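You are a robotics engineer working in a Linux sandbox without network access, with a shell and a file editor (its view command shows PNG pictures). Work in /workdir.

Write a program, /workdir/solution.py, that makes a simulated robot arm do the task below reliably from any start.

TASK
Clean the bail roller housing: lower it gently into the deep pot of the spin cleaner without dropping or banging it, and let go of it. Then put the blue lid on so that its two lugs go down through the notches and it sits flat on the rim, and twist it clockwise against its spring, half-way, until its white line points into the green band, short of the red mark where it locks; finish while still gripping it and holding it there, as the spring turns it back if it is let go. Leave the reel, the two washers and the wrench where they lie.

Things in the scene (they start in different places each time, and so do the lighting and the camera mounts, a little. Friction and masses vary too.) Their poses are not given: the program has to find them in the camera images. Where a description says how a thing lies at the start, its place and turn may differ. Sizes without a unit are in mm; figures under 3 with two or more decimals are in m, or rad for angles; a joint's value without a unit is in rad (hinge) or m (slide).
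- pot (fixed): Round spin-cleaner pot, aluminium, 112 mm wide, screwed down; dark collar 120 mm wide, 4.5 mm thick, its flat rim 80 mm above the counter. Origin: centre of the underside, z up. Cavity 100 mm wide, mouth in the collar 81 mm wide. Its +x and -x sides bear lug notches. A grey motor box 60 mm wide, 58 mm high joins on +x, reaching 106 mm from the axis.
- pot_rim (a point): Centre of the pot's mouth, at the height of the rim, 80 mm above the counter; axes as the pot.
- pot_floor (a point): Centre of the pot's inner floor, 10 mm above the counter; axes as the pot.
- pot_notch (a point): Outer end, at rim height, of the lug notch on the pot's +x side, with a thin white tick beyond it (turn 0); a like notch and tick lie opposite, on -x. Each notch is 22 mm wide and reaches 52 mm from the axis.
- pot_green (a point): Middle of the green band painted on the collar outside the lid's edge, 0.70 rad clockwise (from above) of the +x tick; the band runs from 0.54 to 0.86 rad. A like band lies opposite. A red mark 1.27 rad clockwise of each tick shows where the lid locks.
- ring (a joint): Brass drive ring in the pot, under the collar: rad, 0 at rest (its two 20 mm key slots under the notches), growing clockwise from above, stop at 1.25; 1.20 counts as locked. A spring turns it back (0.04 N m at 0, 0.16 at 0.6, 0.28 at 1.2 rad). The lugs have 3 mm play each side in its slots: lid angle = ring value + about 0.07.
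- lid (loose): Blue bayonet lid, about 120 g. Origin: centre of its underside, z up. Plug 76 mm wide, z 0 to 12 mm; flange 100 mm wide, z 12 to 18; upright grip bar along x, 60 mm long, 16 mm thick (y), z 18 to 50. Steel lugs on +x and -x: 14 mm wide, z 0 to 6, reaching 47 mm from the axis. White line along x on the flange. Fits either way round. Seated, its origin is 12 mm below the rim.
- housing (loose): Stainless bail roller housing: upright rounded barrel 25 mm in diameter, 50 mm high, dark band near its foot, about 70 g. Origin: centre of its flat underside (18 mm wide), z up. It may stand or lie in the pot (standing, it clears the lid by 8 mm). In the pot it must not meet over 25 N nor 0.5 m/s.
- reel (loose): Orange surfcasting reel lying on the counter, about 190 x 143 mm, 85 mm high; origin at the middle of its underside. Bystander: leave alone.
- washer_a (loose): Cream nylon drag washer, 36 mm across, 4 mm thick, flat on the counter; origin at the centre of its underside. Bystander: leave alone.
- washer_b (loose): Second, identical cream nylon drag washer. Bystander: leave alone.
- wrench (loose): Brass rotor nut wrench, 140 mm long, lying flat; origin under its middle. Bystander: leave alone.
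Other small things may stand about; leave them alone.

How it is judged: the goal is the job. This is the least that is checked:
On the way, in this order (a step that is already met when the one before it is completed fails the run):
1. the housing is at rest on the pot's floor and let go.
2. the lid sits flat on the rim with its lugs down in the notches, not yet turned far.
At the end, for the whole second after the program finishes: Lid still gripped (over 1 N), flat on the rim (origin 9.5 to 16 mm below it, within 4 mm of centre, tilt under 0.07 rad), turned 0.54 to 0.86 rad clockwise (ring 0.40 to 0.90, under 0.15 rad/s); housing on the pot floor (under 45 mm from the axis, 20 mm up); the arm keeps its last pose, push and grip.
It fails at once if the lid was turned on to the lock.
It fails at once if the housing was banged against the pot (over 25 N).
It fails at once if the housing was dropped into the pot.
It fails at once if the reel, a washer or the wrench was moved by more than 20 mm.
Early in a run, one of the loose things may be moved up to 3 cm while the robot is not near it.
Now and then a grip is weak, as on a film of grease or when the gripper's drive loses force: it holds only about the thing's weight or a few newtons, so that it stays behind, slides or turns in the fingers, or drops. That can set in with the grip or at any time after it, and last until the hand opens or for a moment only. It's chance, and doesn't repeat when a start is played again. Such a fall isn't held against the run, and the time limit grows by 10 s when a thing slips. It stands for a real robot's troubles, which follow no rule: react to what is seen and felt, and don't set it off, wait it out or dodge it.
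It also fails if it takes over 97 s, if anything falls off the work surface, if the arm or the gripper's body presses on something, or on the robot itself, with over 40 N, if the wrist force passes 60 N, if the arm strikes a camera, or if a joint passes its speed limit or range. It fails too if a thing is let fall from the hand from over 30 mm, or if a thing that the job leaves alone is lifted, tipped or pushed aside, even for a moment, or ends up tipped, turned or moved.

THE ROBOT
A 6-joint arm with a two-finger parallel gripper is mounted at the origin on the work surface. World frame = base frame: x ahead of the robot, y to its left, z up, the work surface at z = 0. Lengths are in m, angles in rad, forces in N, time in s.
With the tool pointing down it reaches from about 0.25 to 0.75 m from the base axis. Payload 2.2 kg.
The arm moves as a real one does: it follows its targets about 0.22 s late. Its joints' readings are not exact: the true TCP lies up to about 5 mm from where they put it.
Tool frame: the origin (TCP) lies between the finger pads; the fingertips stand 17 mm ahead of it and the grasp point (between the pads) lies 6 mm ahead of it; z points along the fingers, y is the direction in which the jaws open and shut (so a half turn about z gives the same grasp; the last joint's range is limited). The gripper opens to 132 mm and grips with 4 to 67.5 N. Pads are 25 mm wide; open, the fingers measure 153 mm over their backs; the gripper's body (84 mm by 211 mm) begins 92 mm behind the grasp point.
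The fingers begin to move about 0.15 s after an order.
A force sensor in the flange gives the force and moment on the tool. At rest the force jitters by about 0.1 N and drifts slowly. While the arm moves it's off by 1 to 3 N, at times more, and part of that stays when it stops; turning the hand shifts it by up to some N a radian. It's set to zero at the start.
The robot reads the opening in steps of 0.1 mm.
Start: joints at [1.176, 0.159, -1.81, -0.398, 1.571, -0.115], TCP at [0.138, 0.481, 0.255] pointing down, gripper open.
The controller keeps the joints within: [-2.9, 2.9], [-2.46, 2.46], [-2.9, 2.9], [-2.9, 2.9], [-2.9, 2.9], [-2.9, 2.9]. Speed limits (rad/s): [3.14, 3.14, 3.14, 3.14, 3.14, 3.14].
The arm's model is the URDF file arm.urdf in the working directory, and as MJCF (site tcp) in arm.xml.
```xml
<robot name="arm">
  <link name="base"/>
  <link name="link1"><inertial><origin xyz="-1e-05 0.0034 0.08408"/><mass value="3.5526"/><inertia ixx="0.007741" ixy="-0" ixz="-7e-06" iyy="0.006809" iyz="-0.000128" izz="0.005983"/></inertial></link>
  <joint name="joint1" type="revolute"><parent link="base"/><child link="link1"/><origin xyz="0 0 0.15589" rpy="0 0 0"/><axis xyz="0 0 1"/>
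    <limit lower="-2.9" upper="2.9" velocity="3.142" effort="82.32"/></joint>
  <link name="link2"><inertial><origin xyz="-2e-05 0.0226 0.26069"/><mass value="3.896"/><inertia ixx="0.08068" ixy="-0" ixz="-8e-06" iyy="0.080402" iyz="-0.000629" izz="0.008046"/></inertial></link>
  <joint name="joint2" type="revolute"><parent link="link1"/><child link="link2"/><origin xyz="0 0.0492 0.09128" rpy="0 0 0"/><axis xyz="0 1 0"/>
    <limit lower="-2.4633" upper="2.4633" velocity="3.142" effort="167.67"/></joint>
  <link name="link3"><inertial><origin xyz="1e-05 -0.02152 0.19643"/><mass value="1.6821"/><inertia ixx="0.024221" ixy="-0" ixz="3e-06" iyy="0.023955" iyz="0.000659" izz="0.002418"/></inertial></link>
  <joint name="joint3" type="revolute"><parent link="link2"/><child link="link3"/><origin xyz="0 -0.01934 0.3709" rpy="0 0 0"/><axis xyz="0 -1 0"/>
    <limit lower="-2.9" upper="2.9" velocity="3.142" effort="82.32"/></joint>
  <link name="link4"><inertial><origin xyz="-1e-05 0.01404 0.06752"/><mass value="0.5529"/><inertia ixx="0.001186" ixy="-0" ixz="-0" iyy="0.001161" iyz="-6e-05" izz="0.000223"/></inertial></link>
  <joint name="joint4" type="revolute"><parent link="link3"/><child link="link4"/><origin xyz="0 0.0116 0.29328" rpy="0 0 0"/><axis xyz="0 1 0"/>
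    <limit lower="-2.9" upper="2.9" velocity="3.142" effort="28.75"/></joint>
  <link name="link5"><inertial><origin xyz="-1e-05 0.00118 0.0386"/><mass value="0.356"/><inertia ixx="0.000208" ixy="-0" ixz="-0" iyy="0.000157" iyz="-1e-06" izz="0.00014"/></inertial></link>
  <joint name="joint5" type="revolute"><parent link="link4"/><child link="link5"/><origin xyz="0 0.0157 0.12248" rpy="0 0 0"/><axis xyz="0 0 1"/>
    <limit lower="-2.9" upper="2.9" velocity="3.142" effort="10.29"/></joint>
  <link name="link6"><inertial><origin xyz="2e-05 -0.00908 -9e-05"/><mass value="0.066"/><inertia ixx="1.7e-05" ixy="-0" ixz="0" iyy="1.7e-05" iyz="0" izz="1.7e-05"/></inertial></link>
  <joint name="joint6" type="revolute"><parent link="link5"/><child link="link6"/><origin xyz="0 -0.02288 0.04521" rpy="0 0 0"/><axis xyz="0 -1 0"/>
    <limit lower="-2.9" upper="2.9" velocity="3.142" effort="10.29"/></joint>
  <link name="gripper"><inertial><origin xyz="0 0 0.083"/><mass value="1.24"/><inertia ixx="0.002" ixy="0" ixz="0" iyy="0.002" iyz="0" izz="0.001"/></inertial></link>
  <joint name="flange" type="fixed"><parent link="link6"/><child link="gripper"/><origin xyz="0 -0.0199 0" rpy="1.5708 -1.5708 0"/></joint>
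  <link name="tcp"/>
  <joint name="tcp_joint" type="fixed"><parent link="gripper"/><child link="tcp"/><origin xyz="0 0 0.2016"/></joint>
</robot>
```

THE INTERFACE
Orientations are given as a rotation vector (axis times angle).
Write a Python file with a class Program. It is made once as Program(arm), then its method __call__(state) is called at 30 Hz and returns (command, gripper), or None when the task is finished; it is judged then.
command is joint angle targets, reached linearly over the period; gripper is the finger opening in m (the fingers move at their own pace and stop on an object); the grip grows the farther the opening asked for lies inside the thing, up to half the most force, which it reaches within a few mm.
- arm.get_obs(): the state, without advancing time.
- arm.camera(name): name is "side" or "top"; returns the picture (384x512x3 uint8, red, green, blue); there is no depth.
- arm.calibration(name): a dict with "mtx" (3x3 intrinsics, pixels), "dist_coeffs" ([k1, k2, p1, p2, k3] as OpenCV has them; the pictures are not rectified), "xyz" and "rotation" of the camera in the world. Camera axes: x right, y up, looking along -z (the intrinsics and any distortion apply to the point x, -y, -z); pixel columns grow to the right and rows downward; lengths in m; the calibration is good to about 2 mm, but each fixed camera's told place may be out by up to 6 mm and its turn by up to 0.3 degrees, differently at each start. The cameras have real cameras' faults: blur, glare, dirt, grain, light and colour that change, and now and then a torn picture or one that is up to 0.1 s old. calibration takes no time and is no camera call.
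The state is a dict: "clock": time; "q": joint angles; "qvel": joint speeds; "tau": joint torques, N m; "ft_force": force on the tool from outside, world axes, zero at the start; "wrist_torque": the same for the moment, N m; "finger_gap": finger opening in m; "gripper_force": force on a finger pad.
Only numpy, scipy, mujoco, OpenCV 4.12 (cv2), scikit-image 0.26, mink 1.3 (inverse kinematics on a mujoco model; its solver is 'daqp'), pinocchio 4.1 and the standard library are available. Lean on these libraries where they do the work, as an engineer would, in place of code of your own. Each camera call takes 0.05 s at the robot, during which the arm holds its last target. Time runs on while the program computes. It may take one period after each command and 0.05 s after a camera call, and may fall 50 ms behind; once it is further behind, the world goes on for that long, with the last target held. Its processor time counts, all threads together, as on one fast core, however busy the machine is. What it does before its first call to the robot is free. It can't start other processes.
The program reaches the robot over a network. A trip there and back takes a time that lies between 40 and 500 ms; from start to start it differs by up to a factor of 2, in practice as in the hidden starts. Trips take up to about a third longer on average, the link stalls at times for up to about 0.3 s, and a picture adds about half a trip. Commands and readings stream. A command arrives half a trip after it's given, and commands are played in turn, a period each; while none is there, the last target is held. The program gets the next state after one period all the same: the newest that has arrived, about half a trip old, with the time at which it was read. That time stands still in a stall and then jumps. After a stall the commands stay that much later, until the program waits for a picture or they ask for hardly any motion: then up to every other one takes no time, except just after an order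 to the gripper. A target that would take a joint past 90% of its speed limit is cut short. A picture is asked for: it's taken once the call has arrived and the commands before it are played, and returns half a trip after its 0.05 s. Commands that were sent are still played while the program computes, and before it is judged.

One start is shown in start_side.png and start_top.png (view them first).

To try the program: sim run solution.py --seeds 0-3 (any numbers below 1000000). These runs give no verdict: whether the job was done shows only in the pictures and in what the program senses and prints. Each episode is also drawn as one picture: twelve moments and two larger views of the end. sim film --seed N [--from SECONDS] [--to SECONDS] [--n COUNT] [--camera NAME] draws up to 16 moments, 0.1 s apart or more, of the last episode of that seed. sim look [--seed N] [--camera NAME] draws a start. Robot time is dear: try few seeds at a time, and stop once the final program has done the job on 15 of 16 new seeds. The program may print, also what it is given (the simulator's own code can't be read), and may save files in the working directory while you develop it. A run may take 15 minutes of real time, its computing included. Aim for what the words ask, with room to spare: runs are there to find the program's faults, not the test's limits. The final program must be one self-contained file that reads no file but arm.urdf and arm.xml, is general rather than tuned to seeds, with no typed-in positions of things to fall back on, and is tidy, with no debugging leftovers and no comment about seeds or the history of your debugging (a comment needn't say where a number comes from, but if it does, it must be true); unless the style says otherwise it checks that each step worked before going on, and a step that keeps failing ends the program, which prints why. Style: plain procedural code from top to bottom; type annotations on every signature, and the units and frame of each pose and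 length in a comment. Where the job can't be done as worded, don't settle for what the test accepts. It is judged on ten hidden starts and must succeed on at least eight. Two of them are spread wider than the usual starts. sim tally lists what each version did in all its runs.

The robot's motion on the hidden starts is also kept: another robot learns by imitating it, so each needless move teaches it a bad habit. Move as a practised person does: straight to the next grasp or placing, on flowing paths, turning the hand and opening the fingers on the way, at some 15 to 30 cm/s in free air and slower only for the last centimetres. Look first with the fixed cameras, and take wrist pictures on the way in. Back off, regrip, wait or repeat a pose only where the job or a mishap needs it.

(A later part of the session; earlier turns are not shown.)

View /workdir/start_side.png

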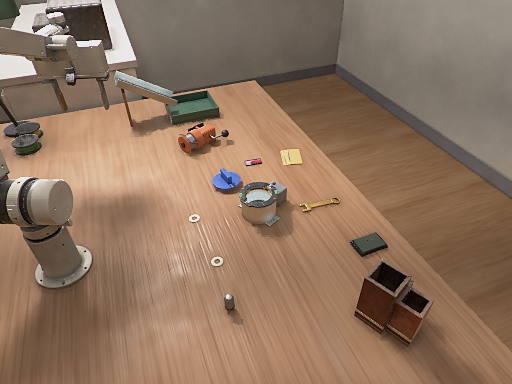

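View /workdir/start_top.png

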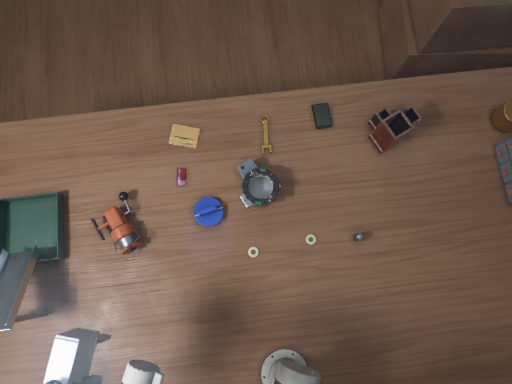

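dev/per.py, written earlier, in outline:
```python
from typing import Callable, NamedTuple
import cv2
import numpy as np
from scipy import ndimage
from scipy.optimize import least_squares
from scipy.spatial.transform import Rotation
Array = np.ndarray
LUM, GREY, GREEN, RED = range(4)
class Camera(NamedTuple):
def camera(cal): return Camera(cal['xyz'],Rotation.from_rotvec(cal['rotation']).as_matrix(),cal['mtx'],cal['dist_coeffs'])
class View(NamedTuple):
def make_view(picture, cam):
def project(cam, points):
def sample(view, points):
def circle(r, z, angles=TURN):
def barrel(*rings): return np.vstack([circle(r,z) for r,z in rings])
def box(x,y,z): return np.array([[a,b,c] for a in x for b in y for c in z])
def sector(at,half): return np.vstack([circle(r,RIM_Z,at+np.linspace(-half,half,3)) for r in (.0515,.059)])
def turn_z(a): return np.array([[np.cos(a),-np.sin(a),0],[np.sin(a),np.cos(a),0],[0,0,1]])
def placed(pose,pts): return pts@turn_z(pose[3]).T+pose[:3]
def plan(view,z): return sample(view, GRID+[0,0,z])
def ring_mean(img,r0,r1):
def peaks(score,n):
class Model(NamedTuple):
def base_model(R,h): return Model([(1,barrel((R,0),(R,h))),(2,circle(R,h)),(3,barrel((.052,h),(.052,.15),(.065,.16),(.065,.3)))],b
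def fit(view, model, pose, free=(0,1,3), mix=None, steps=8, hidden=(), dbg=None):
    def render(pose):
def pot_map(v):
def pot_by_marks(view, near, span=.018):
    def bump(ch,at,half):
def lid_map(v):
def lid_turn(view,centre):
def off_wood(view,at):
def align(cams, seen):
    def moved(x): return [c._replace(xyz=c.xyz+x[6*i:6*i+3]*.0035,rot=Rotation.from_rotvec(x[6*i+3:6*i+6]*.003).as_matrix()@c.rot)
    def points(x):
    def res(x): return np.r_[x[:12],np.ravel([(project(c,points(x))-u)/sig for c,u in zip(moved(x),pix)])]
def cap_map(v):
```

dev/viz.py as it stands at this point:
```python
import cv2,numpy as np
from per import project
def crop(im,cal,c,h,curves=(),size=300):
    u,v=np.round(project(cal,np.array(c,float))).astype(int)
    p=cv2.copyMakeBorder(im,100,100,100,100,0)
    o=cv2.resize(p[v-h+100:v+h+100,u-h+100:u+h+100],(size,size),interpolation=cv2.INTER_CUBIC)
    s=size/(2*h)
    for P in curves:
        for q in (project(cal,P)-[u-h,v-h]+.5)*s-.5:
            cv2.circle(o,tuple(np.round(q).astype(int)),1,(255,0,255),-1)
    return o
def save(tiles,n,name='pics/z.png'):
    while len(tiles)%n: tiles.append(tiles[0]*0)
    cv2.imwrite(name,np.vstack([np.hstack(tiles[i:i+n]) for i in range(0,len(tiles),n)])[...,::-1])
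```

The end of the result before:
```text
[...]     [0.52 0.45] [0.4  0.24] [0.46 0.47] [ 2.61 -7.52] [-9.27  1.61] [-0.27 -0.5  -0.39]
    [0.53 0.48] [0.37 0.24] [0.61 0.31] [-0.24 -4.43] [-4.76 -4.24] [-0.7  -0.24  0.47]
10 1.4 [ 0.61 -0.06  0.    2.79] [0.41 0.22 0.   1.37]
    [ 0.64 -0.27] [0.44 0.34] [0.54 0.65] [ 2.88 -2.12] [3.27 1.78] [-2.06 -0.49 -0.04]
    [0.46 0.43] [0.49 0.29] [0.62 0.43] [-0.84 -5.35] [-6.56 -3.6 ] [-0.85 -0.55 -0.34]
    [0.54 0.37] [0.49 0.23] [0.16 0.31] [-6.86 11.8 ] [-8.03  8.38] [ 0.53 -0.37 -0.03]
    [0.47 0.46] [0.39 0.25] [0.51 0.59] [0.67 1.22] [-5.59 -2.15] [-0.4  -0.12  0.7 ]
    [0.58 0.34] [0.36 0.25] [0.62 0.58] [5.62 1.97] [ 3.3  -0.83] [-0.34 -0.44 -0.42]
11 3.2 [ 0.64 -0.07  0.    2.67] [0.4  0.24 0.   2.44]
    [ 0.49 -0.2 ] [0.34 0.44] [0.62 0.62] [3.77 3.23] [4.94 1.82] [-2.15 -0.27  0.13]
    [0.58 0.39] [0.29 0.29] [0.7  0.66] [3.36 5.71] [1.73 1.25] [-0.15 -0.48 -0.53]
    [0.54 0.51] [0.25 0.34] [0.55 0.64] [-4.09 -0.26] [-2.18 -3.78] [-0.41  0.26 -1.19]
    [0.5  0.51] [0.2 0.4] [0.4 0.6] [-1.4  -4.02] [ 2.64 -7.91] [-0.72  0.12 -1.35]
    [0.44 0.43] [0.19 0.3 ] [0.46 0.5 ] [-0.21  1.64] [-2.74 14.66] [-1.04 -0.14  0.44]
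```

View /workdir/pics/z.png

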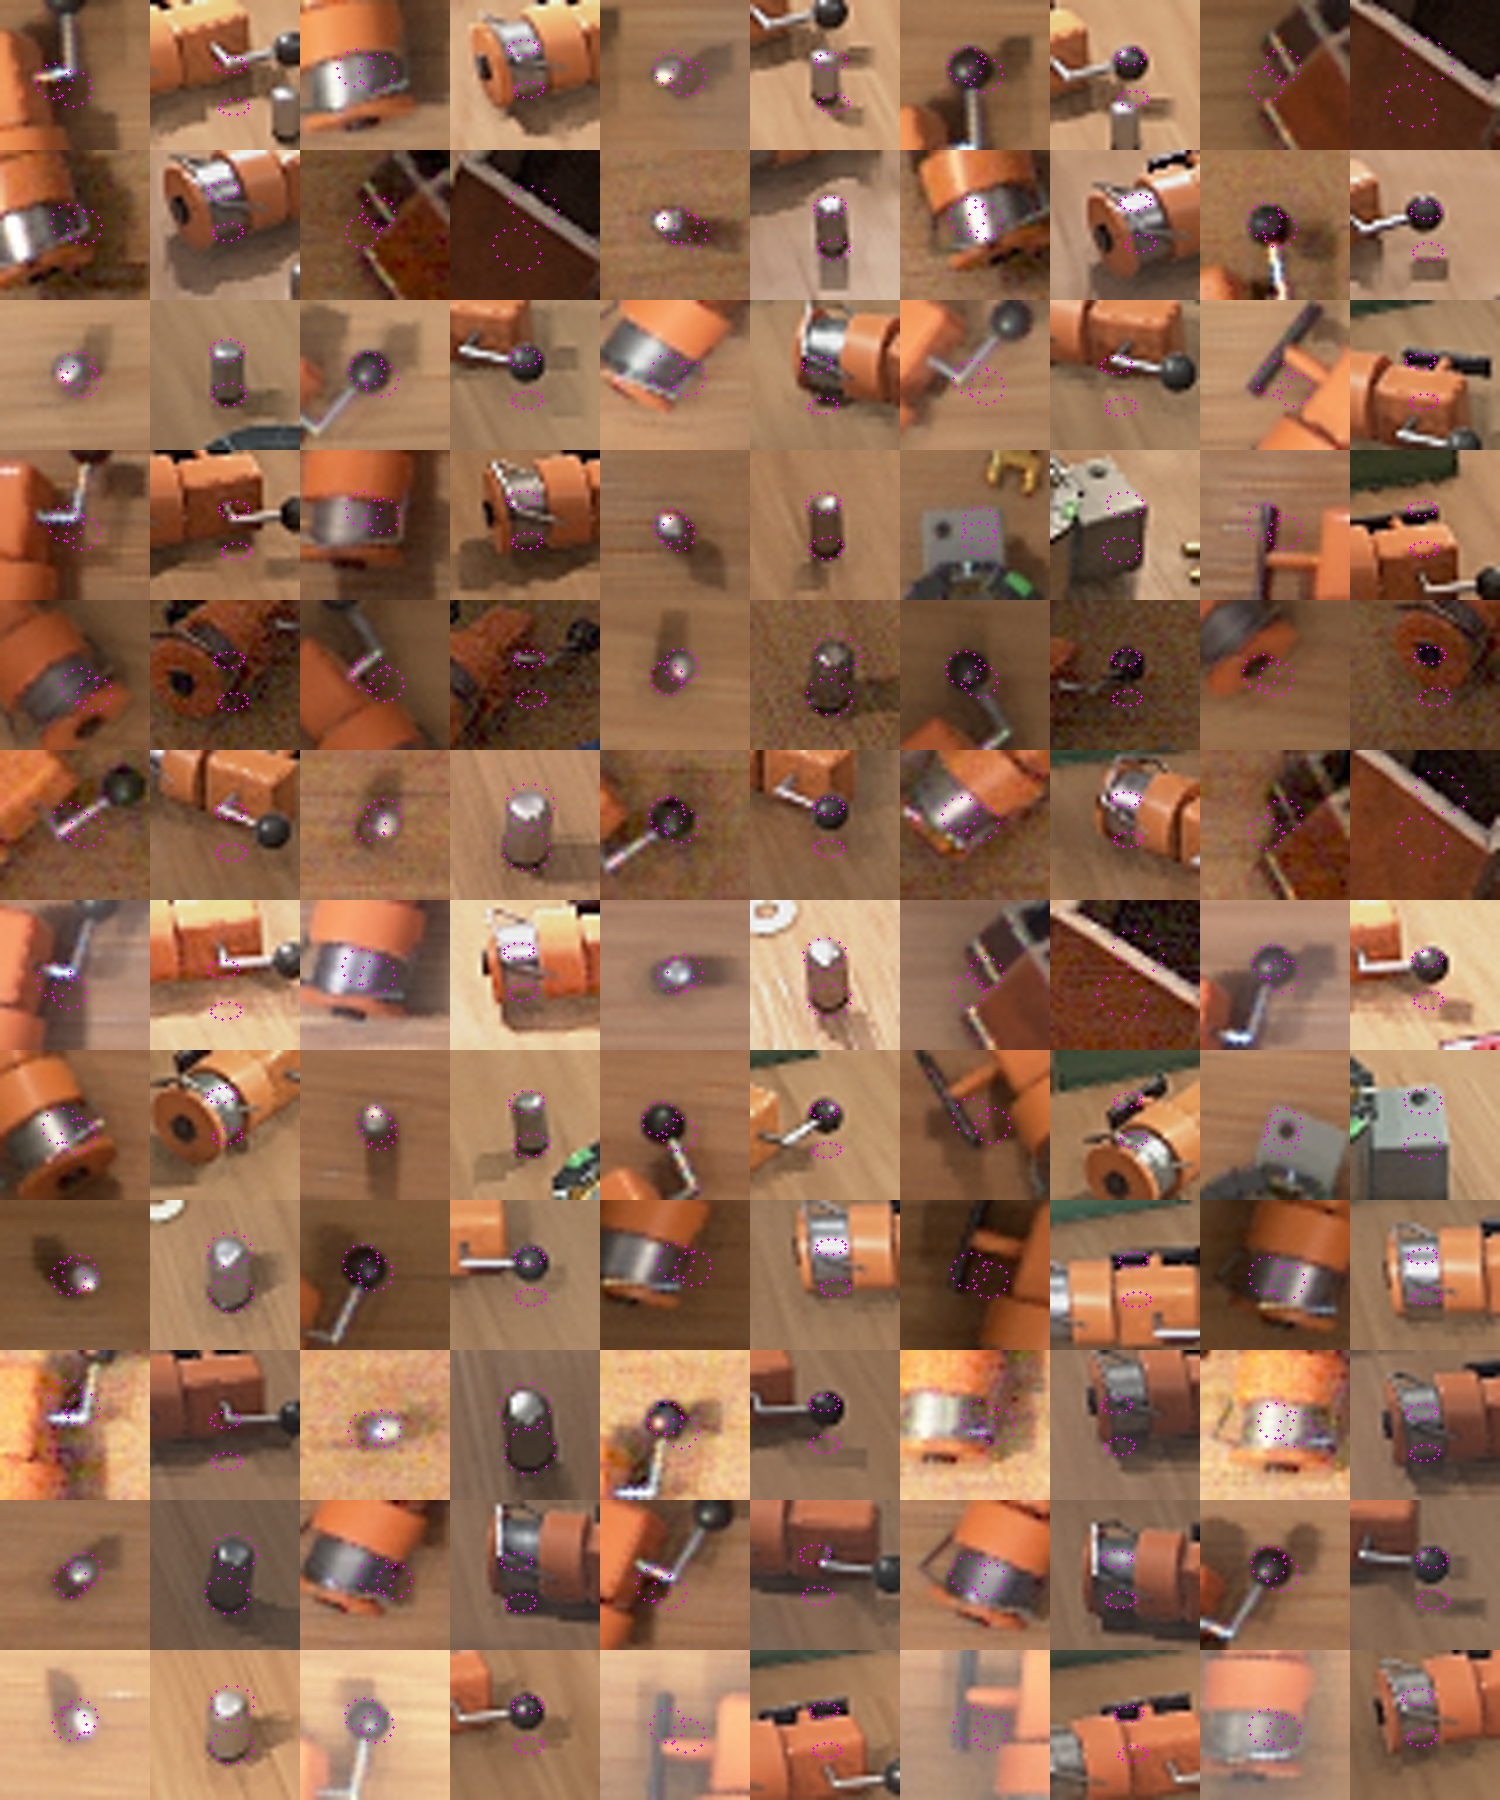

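```bash
cd /workdir; cat >> dev/per.py <<'E'
def clutter_map(v,z):
    hue=cv2.GaussianBlur(plan(v,z),(0,0),1)[...,[GREY,RED]]
    coarse=ndimage.median_filter(hue[::6,::6],(13,13,1))
    return np.linalg.norm(hue-cv2.resize(coarse,hue.shape[1::-1]),axis=-1)
def side_cues(v):
    to=v.cam.xyz*[1,1,0]-GRID; to/=np.linalg.norm(to,axis=-1,keepdims=True)
    lum=lambda r,z: cv2.GaussianBlur(sample(v,GRID+to*r+[0,0,z])[...,LUM],(0,0),1.2)
    foot=lum(.012,.005)
    return lum(0,.049)-lum(.012,.022), lum(.024,0)-foot, lum(.012,.025)-foot
E
cat > dev/t3.py <<'E'
import sys,time;sys.path.insert(0,'dev')
from per import *
from viz import *
import pickle,glob
np.set_printoptions(precision=2,suppress=True,linewidth=220)
D=[pickle.load(open(f,'rb')) for f in sorted(glob.glob('data/g*.pkl'))]
T=[]
for n,d in enumerate(D):
    V=[make_view(d[c][0],camera(d['cal'][c])) for c in('top','side')]
    cams,pot,lid,cost=survey(V)
    V=[v._replace(cam=c) for v,c in zip(V,cams)]
    t=time.process_time()
    m=[cap_map(v) for v in V]; cl=ring_mean(clutter_map(V[0],.047),.018,.034); sc=side_cues(V[1])
    s2=2*np.minimum(m[1],.3)+np.minimum(sc[0],.3)+np.minimum(sc[1],.3)
    s=2*np.minimum(m[0],.3)+s2-3*cl +.2*(m[0]+m[1])
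    for o,r in((pot,.075),(lid,.06)): s[np.linalg.norm(GRID[...,:2]-o[:2],axis=-1)<r]=-9
    print(n,time.process_time()-t)
    for g in peaks(s,3):
        i=tuple(np.round((g-GRID[0,0])[:2]/CELL).astype(int))
        print('   ',g[:2],np.array([s[i],s2[i]]),np.array([m[0][i],m[1][i],cl[i],*[x[i] for x in sc]]))
# holder height
d=D[0];c=camera(d['cal']['side'])
T=[crop(d[k][0],camera(d['cal'][k]),[.78,-.42,.06],55,[np.array([[x,y,z] for z in(0,.05,.1,.15)]) for x,y in[(.74,-.39)]],600) for k in('top','side')]
save(T,2)
E
OMP_NUM_THREADS=1 OPENBLAS_NUM_THREADS=1 python dev/t3.py
```

View /workdir/pics/z.png

```text
0 0.1589192960000001
    [0.55 0.37] [1.76 1.2 ] [0.32 0.38 0.06 0.48 0.6  0.25]
    [0.52 0.44] [1.38 1.2 ] [ 0.59  0.31  0.2   0.44  0.32 -0.57]
    [0.43 0.44] [1.23 1.15] [ 0.3   0.28  0.21  0.31  0.32 -0.23]
1 0.15023129999999973
    [0.51 0.27] [1.77 1.2 ] [0.46 0.31 0.06 0.87 0.35 0.04]
    [ 0.84 -0.39] [0.94 0.89] [ 0.08  0.14  0.05  1.45  0.48 -0.2 ]
    [ 0.61 -0.14] [0.86 0.95] [ 0.1   0.26  0.12  0.58  0.13 -0.03]
2 0.12823744300000017
    [0.59 0.13] [1.88 1.2 ] [0.4  0.38 0.03 0.66 0.36 0.04]
    [0.49 0.48] [1.23 1.2 ] [ 0.28  0.36  0.22  0.68  0.38 -0.38]
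    [0.6  0.37] [1.13 0.64] [ 0.3   0.29  0.07 -0.03  0.08 -0.56]
3 0.13364335600000032
    [0.49 0.19] [1.84 1.2 ] [0.42 0.32 0.04 0.86 0.58 0.17]
    [ 0.55 -0.09] [1.06 1.11] [-0.01  0.26  0.03  0.68  0.32 -0.04]
    [0.56 0.42] [0.92 0.95] [ 0.3   0.34  0.25  0.32  0.05 -0.74]
4 0.12163864700000016
    [ 0.64 -0.3 ] [1.88 1.2 ] [ 0.38  0.37  0.02  0.54  0.34 -0.07]
    [ 0.82 -0.46] [1.25 0.98] [ 0.24  0.19  0.1   0.37  0.34 -0.65]
    [ 0.8  -0.36] [1.2  1.18] [0.01 0.29 0.02 0.3  0.74 0.04]
5 0.1718347110000007
    [ 0.5  -0.31] [1.85 1.2 ] [0.43 0.41 0.04 0.69 0.34 0.04]
    [0.58 0.4 ] [1.09 0.89] [ 0.36  0.54  0.19  0.29 -0.01 -0.03]
    [0.6  0.37] [1.02 0.61] [ 0.31  0.37  0.11 -0.01  0.02 -0.07]
6 0.13200775500000006
    [ 0.41 -0.14] [1.89 1.2 ] [0.41 0.3  0.02 0.76 0.45 0.14]
    [0.52 0.43] [1.07 1.04] [0.3  0.33 0.23 0.75 0.14 0.15]
    [0.61 0.36] [1.07 0.83] [ 0.26  0.65  0.16  0.17  0.06 -0.37]
7 0.12135355400000059
    [0.46 0.15] [1.9 1.2] [0.43 0.37 0.02 0.58 0.49 0.05]
    [0.62 0.51] [1.07 0.54] [ 0.3   0.15  0.05  0.24  0.01 -0.71]
    [0.49 0.45] [1.06 1.2 ] [0.32 0.41 0.3  0.83 0.37 0.01]
8 0.1511083529999997
    [ 0.46 -0.2 ] [1.88 1.2 ] [0.5  0.38 0.03 0.46 0.34 0.08]
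    [0.57 0.39] [1.03 0.74] [ 0.28  0.37  0.13  0.14  0.   -0.08]
    [0.48 0.45] [1.01 0.98] [ 0.46  0.31  0.24  0.63  0.08 -0.26]
9 0.1245118620000003
    [ 0.35 -0.34] [1.8  1.19] [0.5  0.3  0.05 0.96 0.29 0.08]
    [0.61 0.41] [1.04 0.89] [ 0.35  0.31  0.19  0.27  0.02 -0.57]
    [0.66 0.4 ] [0.96 0.47] [ 0.31  0.28  0.08 -0.14  0.06 -0.21]
10 0.1350161010000015
    [ 0.64 -0.27] [1.85 1.2 ] [ 0.45  0.33  0.04  0.55  0.36 -0.05]
    [0.46 0.44] [1.13 1.15] [0.33 0.28 0.25 0.31 0.43 0.2 ]
    [0.58 0.34] [1.05 0.5 ] [ 0.36  0.25  0.06 -0.13  0.13 -0.01]
11 0.11951859200000037
    [ 0.49 -0.2 ] [1.85 1.2 ] [0.35 0.39 0.03 0.45 0.3  0.08]
    [0.43 0.43] [1.14 1.16] [0.2  0.29 0.17 0.47 0.28 0.15]
    [0.57 0.39] [1.   0.49] [ 0.28  0.3   0.06 -0.15  0.05 -0.05]
```

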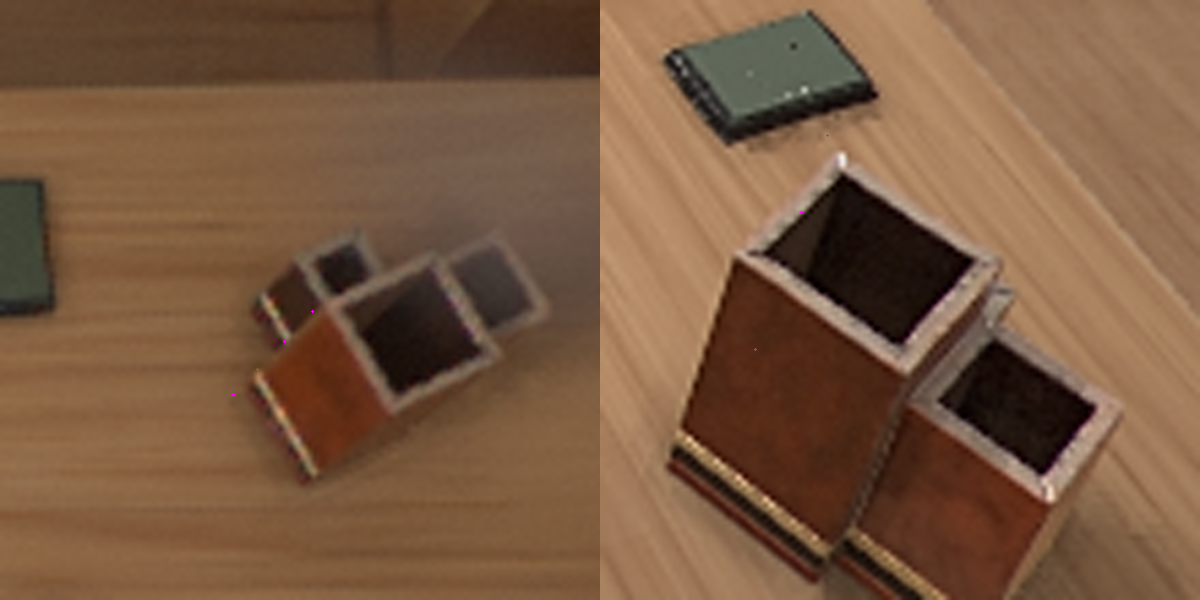

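```bash
cd /workdir; cat > dev/mot.py <<'E'
import mujoco, mink
DT=1/30
def tool_down(yaw): return turn_z(yaw)@np.diag([1.,-1,-1])
class Robot:
    def __init__(s,arm):
        s.arm=arm; s.model=mujoco.MjModel.from_xml_path('arm.xml'); s.ik=mink.Configuration(s.model); s.fk=mink.Configuration(s.model)
        s.task=mink.FrameTask('tcp','site',1.,.3); s.state=None; s.goal=None; s.grip=.132
def tcp(r,q):
    r.fk.update(q); T=r.fk.get_transform_frame_to_world('tcp','site'); R=T.rotation().as_matrix()
    return np.r_[T.translation(),np.arctan2(R[1,0],R[0,0])]
def command(r,pose):
    r.task.set_target(mink.SE3.from_rotation_and_translation(mink.SO3.from_matrix(tool_down(pose[3])),pose[:3]))
    for _ in range(3): r.ik.integrate_inplace(mink.solve_ik(r.ik,[r.task],1.,'daqp',1e-6),1.)
    r.goal=np.array(pose)
    yield r.ik.q.copy(),r.grip
def hold(r,t):
    for _ in range(round(t/DT)): yield from command(r,r.goal)
def line(r,p,T):
    a=r.goal.copy();n=round(T/DT)
    for i in range(1,n+1):
        u=i/n; yield from command(r,a+(np.array(p)-a)*u**3*(10-15*u+6*u*u))
def script(r):
    r.ik.update(r.state['q']); r.goal=tcp(r,r.state['q']); print(r.goal)
    V=[make_view(r.arm.camera(c),camera(r.arm.calibration(c))) for c in('top','side')]
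    cams,pot,lid,cost=survey(V)
    V=[v._replace(cam=c) for v,c in zip(V,cams)]
    m=[cap_map(v) for v in V]; cl=ring_mean(clutter_map(V[0],.047),.018,.034); sc=side_cues(V[1])
    s=2*np.minimum(m[0],.3)+2*np.minimum(m[1],.3)+np.minimum(sc[0],.3)+np.minimum(sc[1],.3)-3*cl +.2*(m[0]+m[1])
    g=peaks(s,1)[0]
    h=np.median([g]+[fit(v,HOUSING,np.r_[g,0],(0,1))[0][:3] for v in V],0)
    print(pot,lid,h); r.arm.note('scene',dict(cams=[tuple(c) for c in cams],pot=pot,lid=lid,h=h))
    near=lambda a,b:b+(a-b+np.pi/2)%np.pi-np.pi/2
    y=near(np.pi/2-.3,r.goal[3]); r.grip=.065
    yield from line(r,[*h[:2],.13,y],2.5); yield from hold(r,.3); r.arm.camera('side'); r.arm.camera('top')
    yield from line(r,[*h[:2],.044,y],1)
    yield from hold(r,.3)
    for gp in(.025,.024,.023,.022,.020,.01,.024):
        r.grip=gp; yield from hold(r,.5 if gp<.025 else 1); print('grip',gp,r.state['finger_gap'],r.state['gripper_force'],r.state['ft_force'])
    r.arm.camera('side'); r.arm.camera('top')
    yield from line(r,[*h[:2],.16,y],.8); yield from line(r,[*pot[:2],.16,y],1.5); yield from hold(r,.3);r.arm.camera('side')
    yield from line(r,[*pot[:2],.060,y],1); yield from hold(r,.4); f0=r.state['ft_force']
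    while r.state['ft_force'][2]-f0[2]<3 and r.goal[2]>.045: yield from command(r,r.goal-[0,0,.006*DT,0])
    yield from hold(r,.5); print('touch',r.goal,tcp(r,r.state['q']),r.state['ft_force']-f0)
    r.grip=.036; yield from hold(r,.3); r.arm.camera('side'); r.arm.camera('top')
    yield from line(r,[*pot[:2],.13,y],.8); y=near(lid[3],y)
    yield from line(r,[*lid[:2],.13,y],1.5); r.grip=.05; yield from hold(r,.3); r.arm.camera('side'); r.arm.camera('top')
    yield from line(r,[*lid[:2],.043,y],1); yield from hold(r,.3); r.grip=0; yield from hold(r,.8)
    print('lid',r.state['finger_gap'],r.state['gripper_force'],r.state['ft_force'])
    yield from line(r,[*lid[:2],.15,y],.8); y=near(pot[3],y)
    yield from line(r,[*pot[:2],.15,y],1.5); yield from hold(r,.4); r.arm.camera('side'); r.arm.camera('top')
    yield from line(r,[*pot[:2],.133,y],.5); yield from hold(r,.4); r.arm.camera('side'); r.arm.camera('top');f0=r.state['ft_force']
    while r.state['ft_force'][2]-f0[2]<4 and r.goal[2]>.105: yield from command(r,r.goal-[0,0,.008*DT,0])
    yield from hold(r,.5); print('touch',r.goal,tcp(r,r.state['q']),r.state['ft_force']-f0)
    if r.goal[2]<.114:
        yield from line(r,r.goal-[0,0,0,.7],3); yield from hold(r,.5);r.arm.camera('side')
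class Program:
    def __init__(s,arm): s.r=Robot(arm); s.g=script(s.r)
    def __call__(s,st): s.r.state=st; return next(s.g,None)
E
cat > dev/wrap.py <<'E'

import pickle as _pk, glob as _gl
_Inner=Program
class _Arm:
    def __init__(s,a,log): s.a=a; s.log=log
    def get_obs(s): return s.a.get_obs()
    def calibration(s,n): return s.a.calibration(n)
    def note(s,k,v): s.log[k]=v
    def camera(s,n):
        im=s.a.camera(n); s.log['pics'].append((n,s.a.get_obs(),im)); return im
class Program:
    def __init__(s,arm):
        s.log=dict(pics=[],st=[],cmd=[]); s.arm=arm; s.p=_Inner(_Arm(arm,s.log))
    def __call__(s,st):
        c=None
        try: c=s.p(st)
        finally:
            s.log['st'].append(st); s.log['cmd'].append(c)
            if c is None or len(s.log['st'])%150==0:
                if 'n' not in s.log: s.log['n']=len(_gl.glob('/workdir/data/r*.pkl')); print('log',s.log['n'])
                s.log['cal']={k:s.arm.calibration(k) for k in('top','side')}
                _pk.dump(s.log,open('/workdir/data/r%03d.pkl'%s.log['n'],'wb'))
        return c
E
cat dev/per.py dev/mot.py dev/wrap.py > exp1.py; time sim run exp1.py --seeds 2-3
```

```text
seed 2: ran (31.17 s, 0.38 s of it while the program computed)
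  peaks (forces smoothed over 0.04 s; joint_speed as a share of its limit): {'wrist_N': 15.05, 'joint_speed': 0.6}
  printed:
    [0.13791037 0.48012727 0.25459848 1.29099866]
    [ 0.64004922 -0.03998961  0.          2.73484234] [ 0.51551903 -0.15939391  0.          2.65720955] [0.506      0.26386651 0.        ]
    log 1
    grip 0.025 0.02505 0.06629872019402683 [ 0.33082991 -0.34728902  0.90700889]
    grip 0.024 0.024149999999999998 8.183431060169823 [-0.0039938  -0.60957647  0.97944805]
    grip 0.023 0.0237 30.67836328313831 [ 0.11939441 -0.28535958  0.83867476]
    grip 0.022 0.0237 33.746973340370516 [ 0.24960445 -0.31081186  1.00930259]
    grip 0.02 0.0237 33.74666406505497 [ 0.18048234 -0.20266253  1.00761716]
    grip 0.01 0.0237 33.74668836017236 [ 0.45081623 -0.49246718  0.91202741]
    grip 0.024 0.024149999999999998 8.490540630882606 [-0.07309776 -0.46051018  0.93191953]
    touch [ 0.64004922 -0.03998961  0.0514      1.27079633] [ 0.64187242 -0.04024037  0.05408614  1.27083387] [-2.86174558  0.53176728 11.64842516]
    lid 0.0162 32.81556125669795 [-1.54942629  2.48283495  4.46317968]
    touch [ 0.64004922 -0.03998961  0.11886667  2.73484234] [ 0.64207725 -0.04015055  0.12249173  2.7348528 ] [-3.40417713  1.95253094 15.04444753]
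seed 3: ran (29.25 s, 0.25 s of it while the program computed)
  peaks (forces smoothed over 0.04 s; joint_speed as a share of its limit): {'wrist_N': 11.67, 'joint_speed': 0.74}
  printed:
    [0.13790832 0.48012522 0.25459529 1.29100214]
    [0.57471352 0.01017777 0.         0.07287122] [ 0.59866885 -0.34044255  0.          1.51435872] [0.49360999 0.19353349 0.        ]
    log 0
    grip 0.025 0.02505 0.03534258503350429 [ 0.7458952  -0.16060507 -0.71763733]
    grip 0.024 0.024149999999999998 7.668795399949886 [ 0.66264055 -0.02996576 -0.84016183]
    grip 0.023 0.024149999999999998 7.911601199521101 [ 0.78937191  0.09826128 -0.49374375]
    grip 0.022 0.0243 1.915643111569807 [ 0.65255626 -0.04921706 -0.91516696]
    grip 0.02 0.0243 1.915719144162722 [ 0.63406325 -0.20565421 -0.71825652]
    grip 0.01 0.0243 1.91572998824995 [ 0.54379743 -0.41335703 -0.87526799]
    grip 0.024 0.024149999999999998 8.016963035770459 [ 0.31676167  0.15102908 -0.84231928]
    touch [0.57471352 0.01017777 0.0518     1.27079633] [0.57653543 0.01002159 0.05404949 1.27078768] [-2.13429931 -0.39158805 10.83986287]
    lid 0.015899999999999997 33.71823728084564 [-0.11443992 -0.12469705  0.09854718]
    touch [0.57471352 0.01017777 0.11966667 0.07287122] [0.57725691 0.00997009 0.12293788 0.07291256] [-2.50487425e+00 -7.99067138e-03  1.16321899e+01]
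seed 2 drawn, picture: /workdir/pics/film_14_2.png
seed 3 drawn, picture: /workdir/pics/film_14_3.png
2 run

real	1m2.343s
user	0m0.041s
sys	0m0.012s
```

View /workdir/pics/film_14_2.png

```bash
cd /workdir; python -c "import matplotlib; print(matplotlib.__version__)"; cat > dev/plot.py <<'E'
import sys,pickle,cv2,numpy as np,mujoco
m=mujoco.MjModel.from_xml_path('arm.xml');d=mujoco.MjData(m)
def fk(q):
    d.qpos[:]=q;mujoco.mj_kinematics(m,d);R=d.site_xmat[0].reshape(3,3);return np.r_[d.site_xpos[0],np.arctan2(R[1,0],R[0,0])]
def load(n):
    L=pickle.load(open('data/r%03d.pkl'%n,'rb'));st=[s for s,c in zip(L['st'],L['cmd']) if c is not None];cm=[c for c in L['cmd'] if c is not None]
    g=lambda k:np.array([s[k] for s in st])
    return L,dict(t=g('clock'),p=np.array([fk(s['q']) for s in st]),c=np.array([fk(c[0]) for c in cm]),f=g('ft_force'),m=g('wrist_torque'),gap=g('finger_gap'),gf=g('gripper_force'),grip=np.array([c[1] for c in cm]))
def panel(t,Y,name,W=1500,H=190):
    im=np.full((H,W,3),255,np.uint8);Y=np.array(Y).reshape(len(t),-1);lo,hi=Y.min(),Y.max()+1e-9
    X=60+(t-t[0])/(t[-1]-t[0])*(W-70)
    for s in np.arange(np.ceil(t[0]),t[-1]):
        x=int(60+(s-t[0])/(t[-1]-t[0])*(W-70));cv2.line(im,(x,0),(x,H),(225,)*3);cv2.putText(im,'%d'%s,(x,H-2),0,.35,(0,0,0))
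    for v in np.linspace(lo,hi,5):
        y=int(H-15-(v-lo)/(hi-lo)*(H-25));cv2.line(im,(60,y),(W,y),(225,)*3);cv2.putText(im,'%.2f'%v,(0,y+4),0,.4,(0,0,0))
    for y,c in zip(Y.T,[(0,0,255),(0,160,0),(255,0,0),(0,0,0)]): cv2.polylines(im,[np.c_[X,H-15-(y-lo)/(hi-lo)*(H-25)].astype(np.int32)],0,c,1,16)
    cv2.putText(im,name,(70,14),0,.5,(0,0,0));return im
if __name__=='__main__':
    L,D=load(int(sys.argv[1]));a,b=(map(float,sys.argv[2:4]) if len(sys.argv)>2 else (0,99))
    k=(D['t']>=a)&(D['t']<=b);D={n:v[k] for n,v in D.items()};t=D['t']
    v=np.linalg.norm(np.diff(D['p'][:,:3],axis=0,prepend=D['p'][:1,:3]),axis=1)/np.maximum(np.diff(t,prepend=t[0]),.01)
    cv2.imwrite('pics/p.png',np.vstack([panel(t,np.c_[D['p'][:,2],D['c'][:,2]]*1e3,'z, cmd'),panel(t,np.clip((D['p']-D['c'])[:,:3]*1e3,-6,6),'p-c'),panel(t,v,'speed'),panel(t,np.unwrap(np.c_[D['p'][:,3],D['c'][:,3]],axis=0),'yaw'),panel(t,D['f'],'F'),panel(t,D['m'],'M'),panel(t,np.minimum(np.c_[D['gap']*1e3,D['grip']*1e3,D['gf']],70),'gap grip gf')]))
E
python dev/plot.py 1
cat > dev/t4.py <<'E'
import sys;sys.path.insert(0,'dev')
from per import *
from viz import *
from plot import *
T=[]
for n in(0,1):
    L,D=load(n)
    for c,st,im in L['pics'][2:]:
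        cam=Camera(*L['scene']['cams'][c=='side']);p=fk(st['q'])
        T.append(crop(im,cam,p[:3]+[0,0,.02],50,[p[None,:3]],300))
save(T,7)
E
python dev/t4.py
```

View /workdir/pics/p.png

View /workdir/pics/z.png

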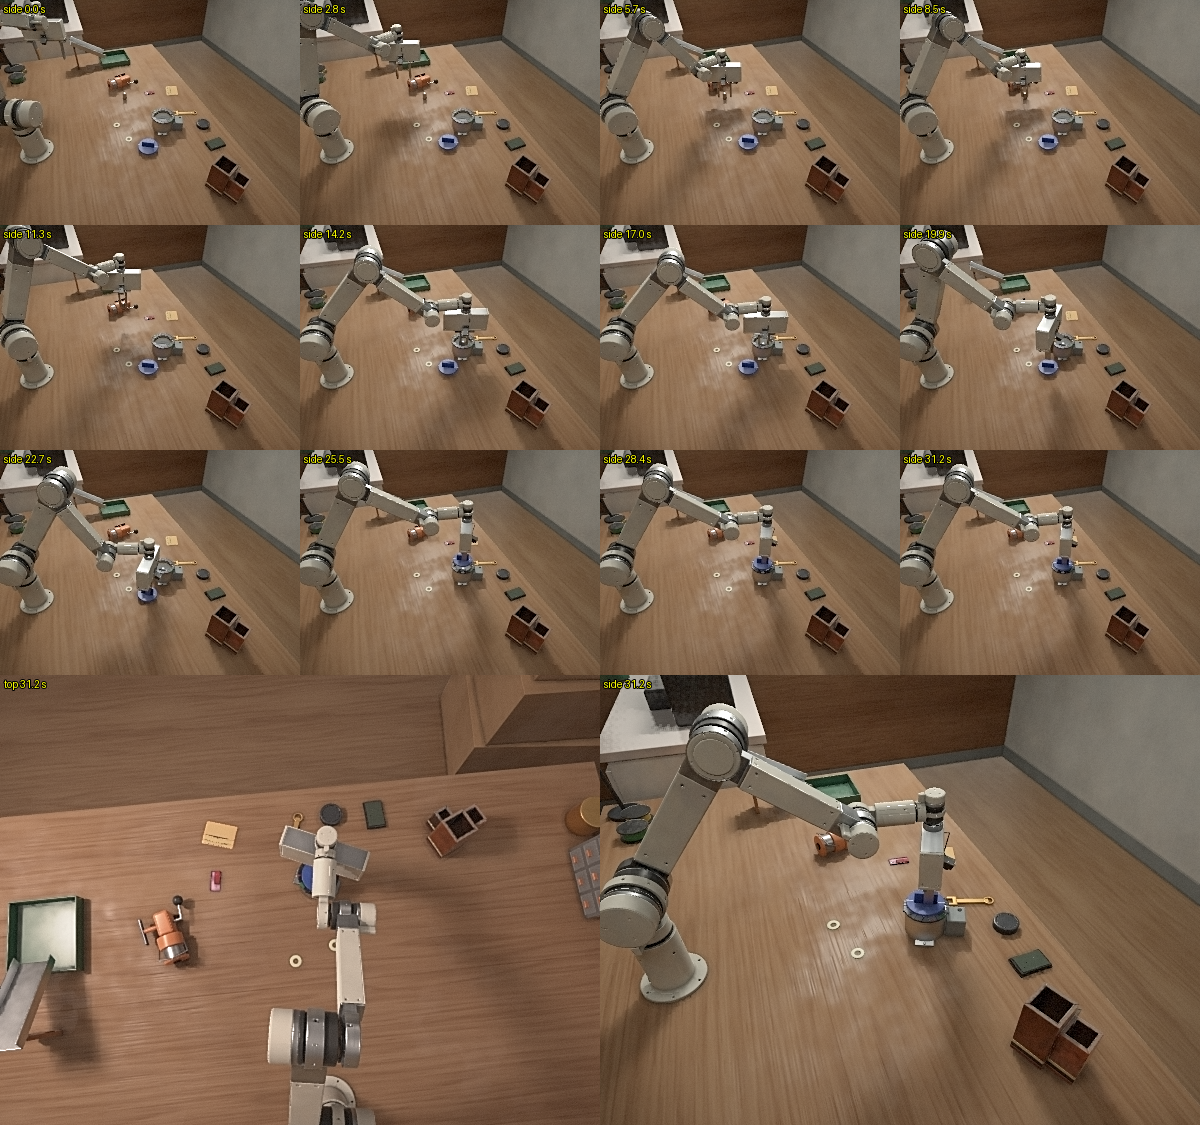

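```text
Traceback (most recent call last):
  File "<string>", line 1, in <module>
    import matplotlib; print(matplotlib.__version__)
    ^^^^^^^^^^^^^^^^^
ModuleNotFoundError: No module named 'matplotlib'
```

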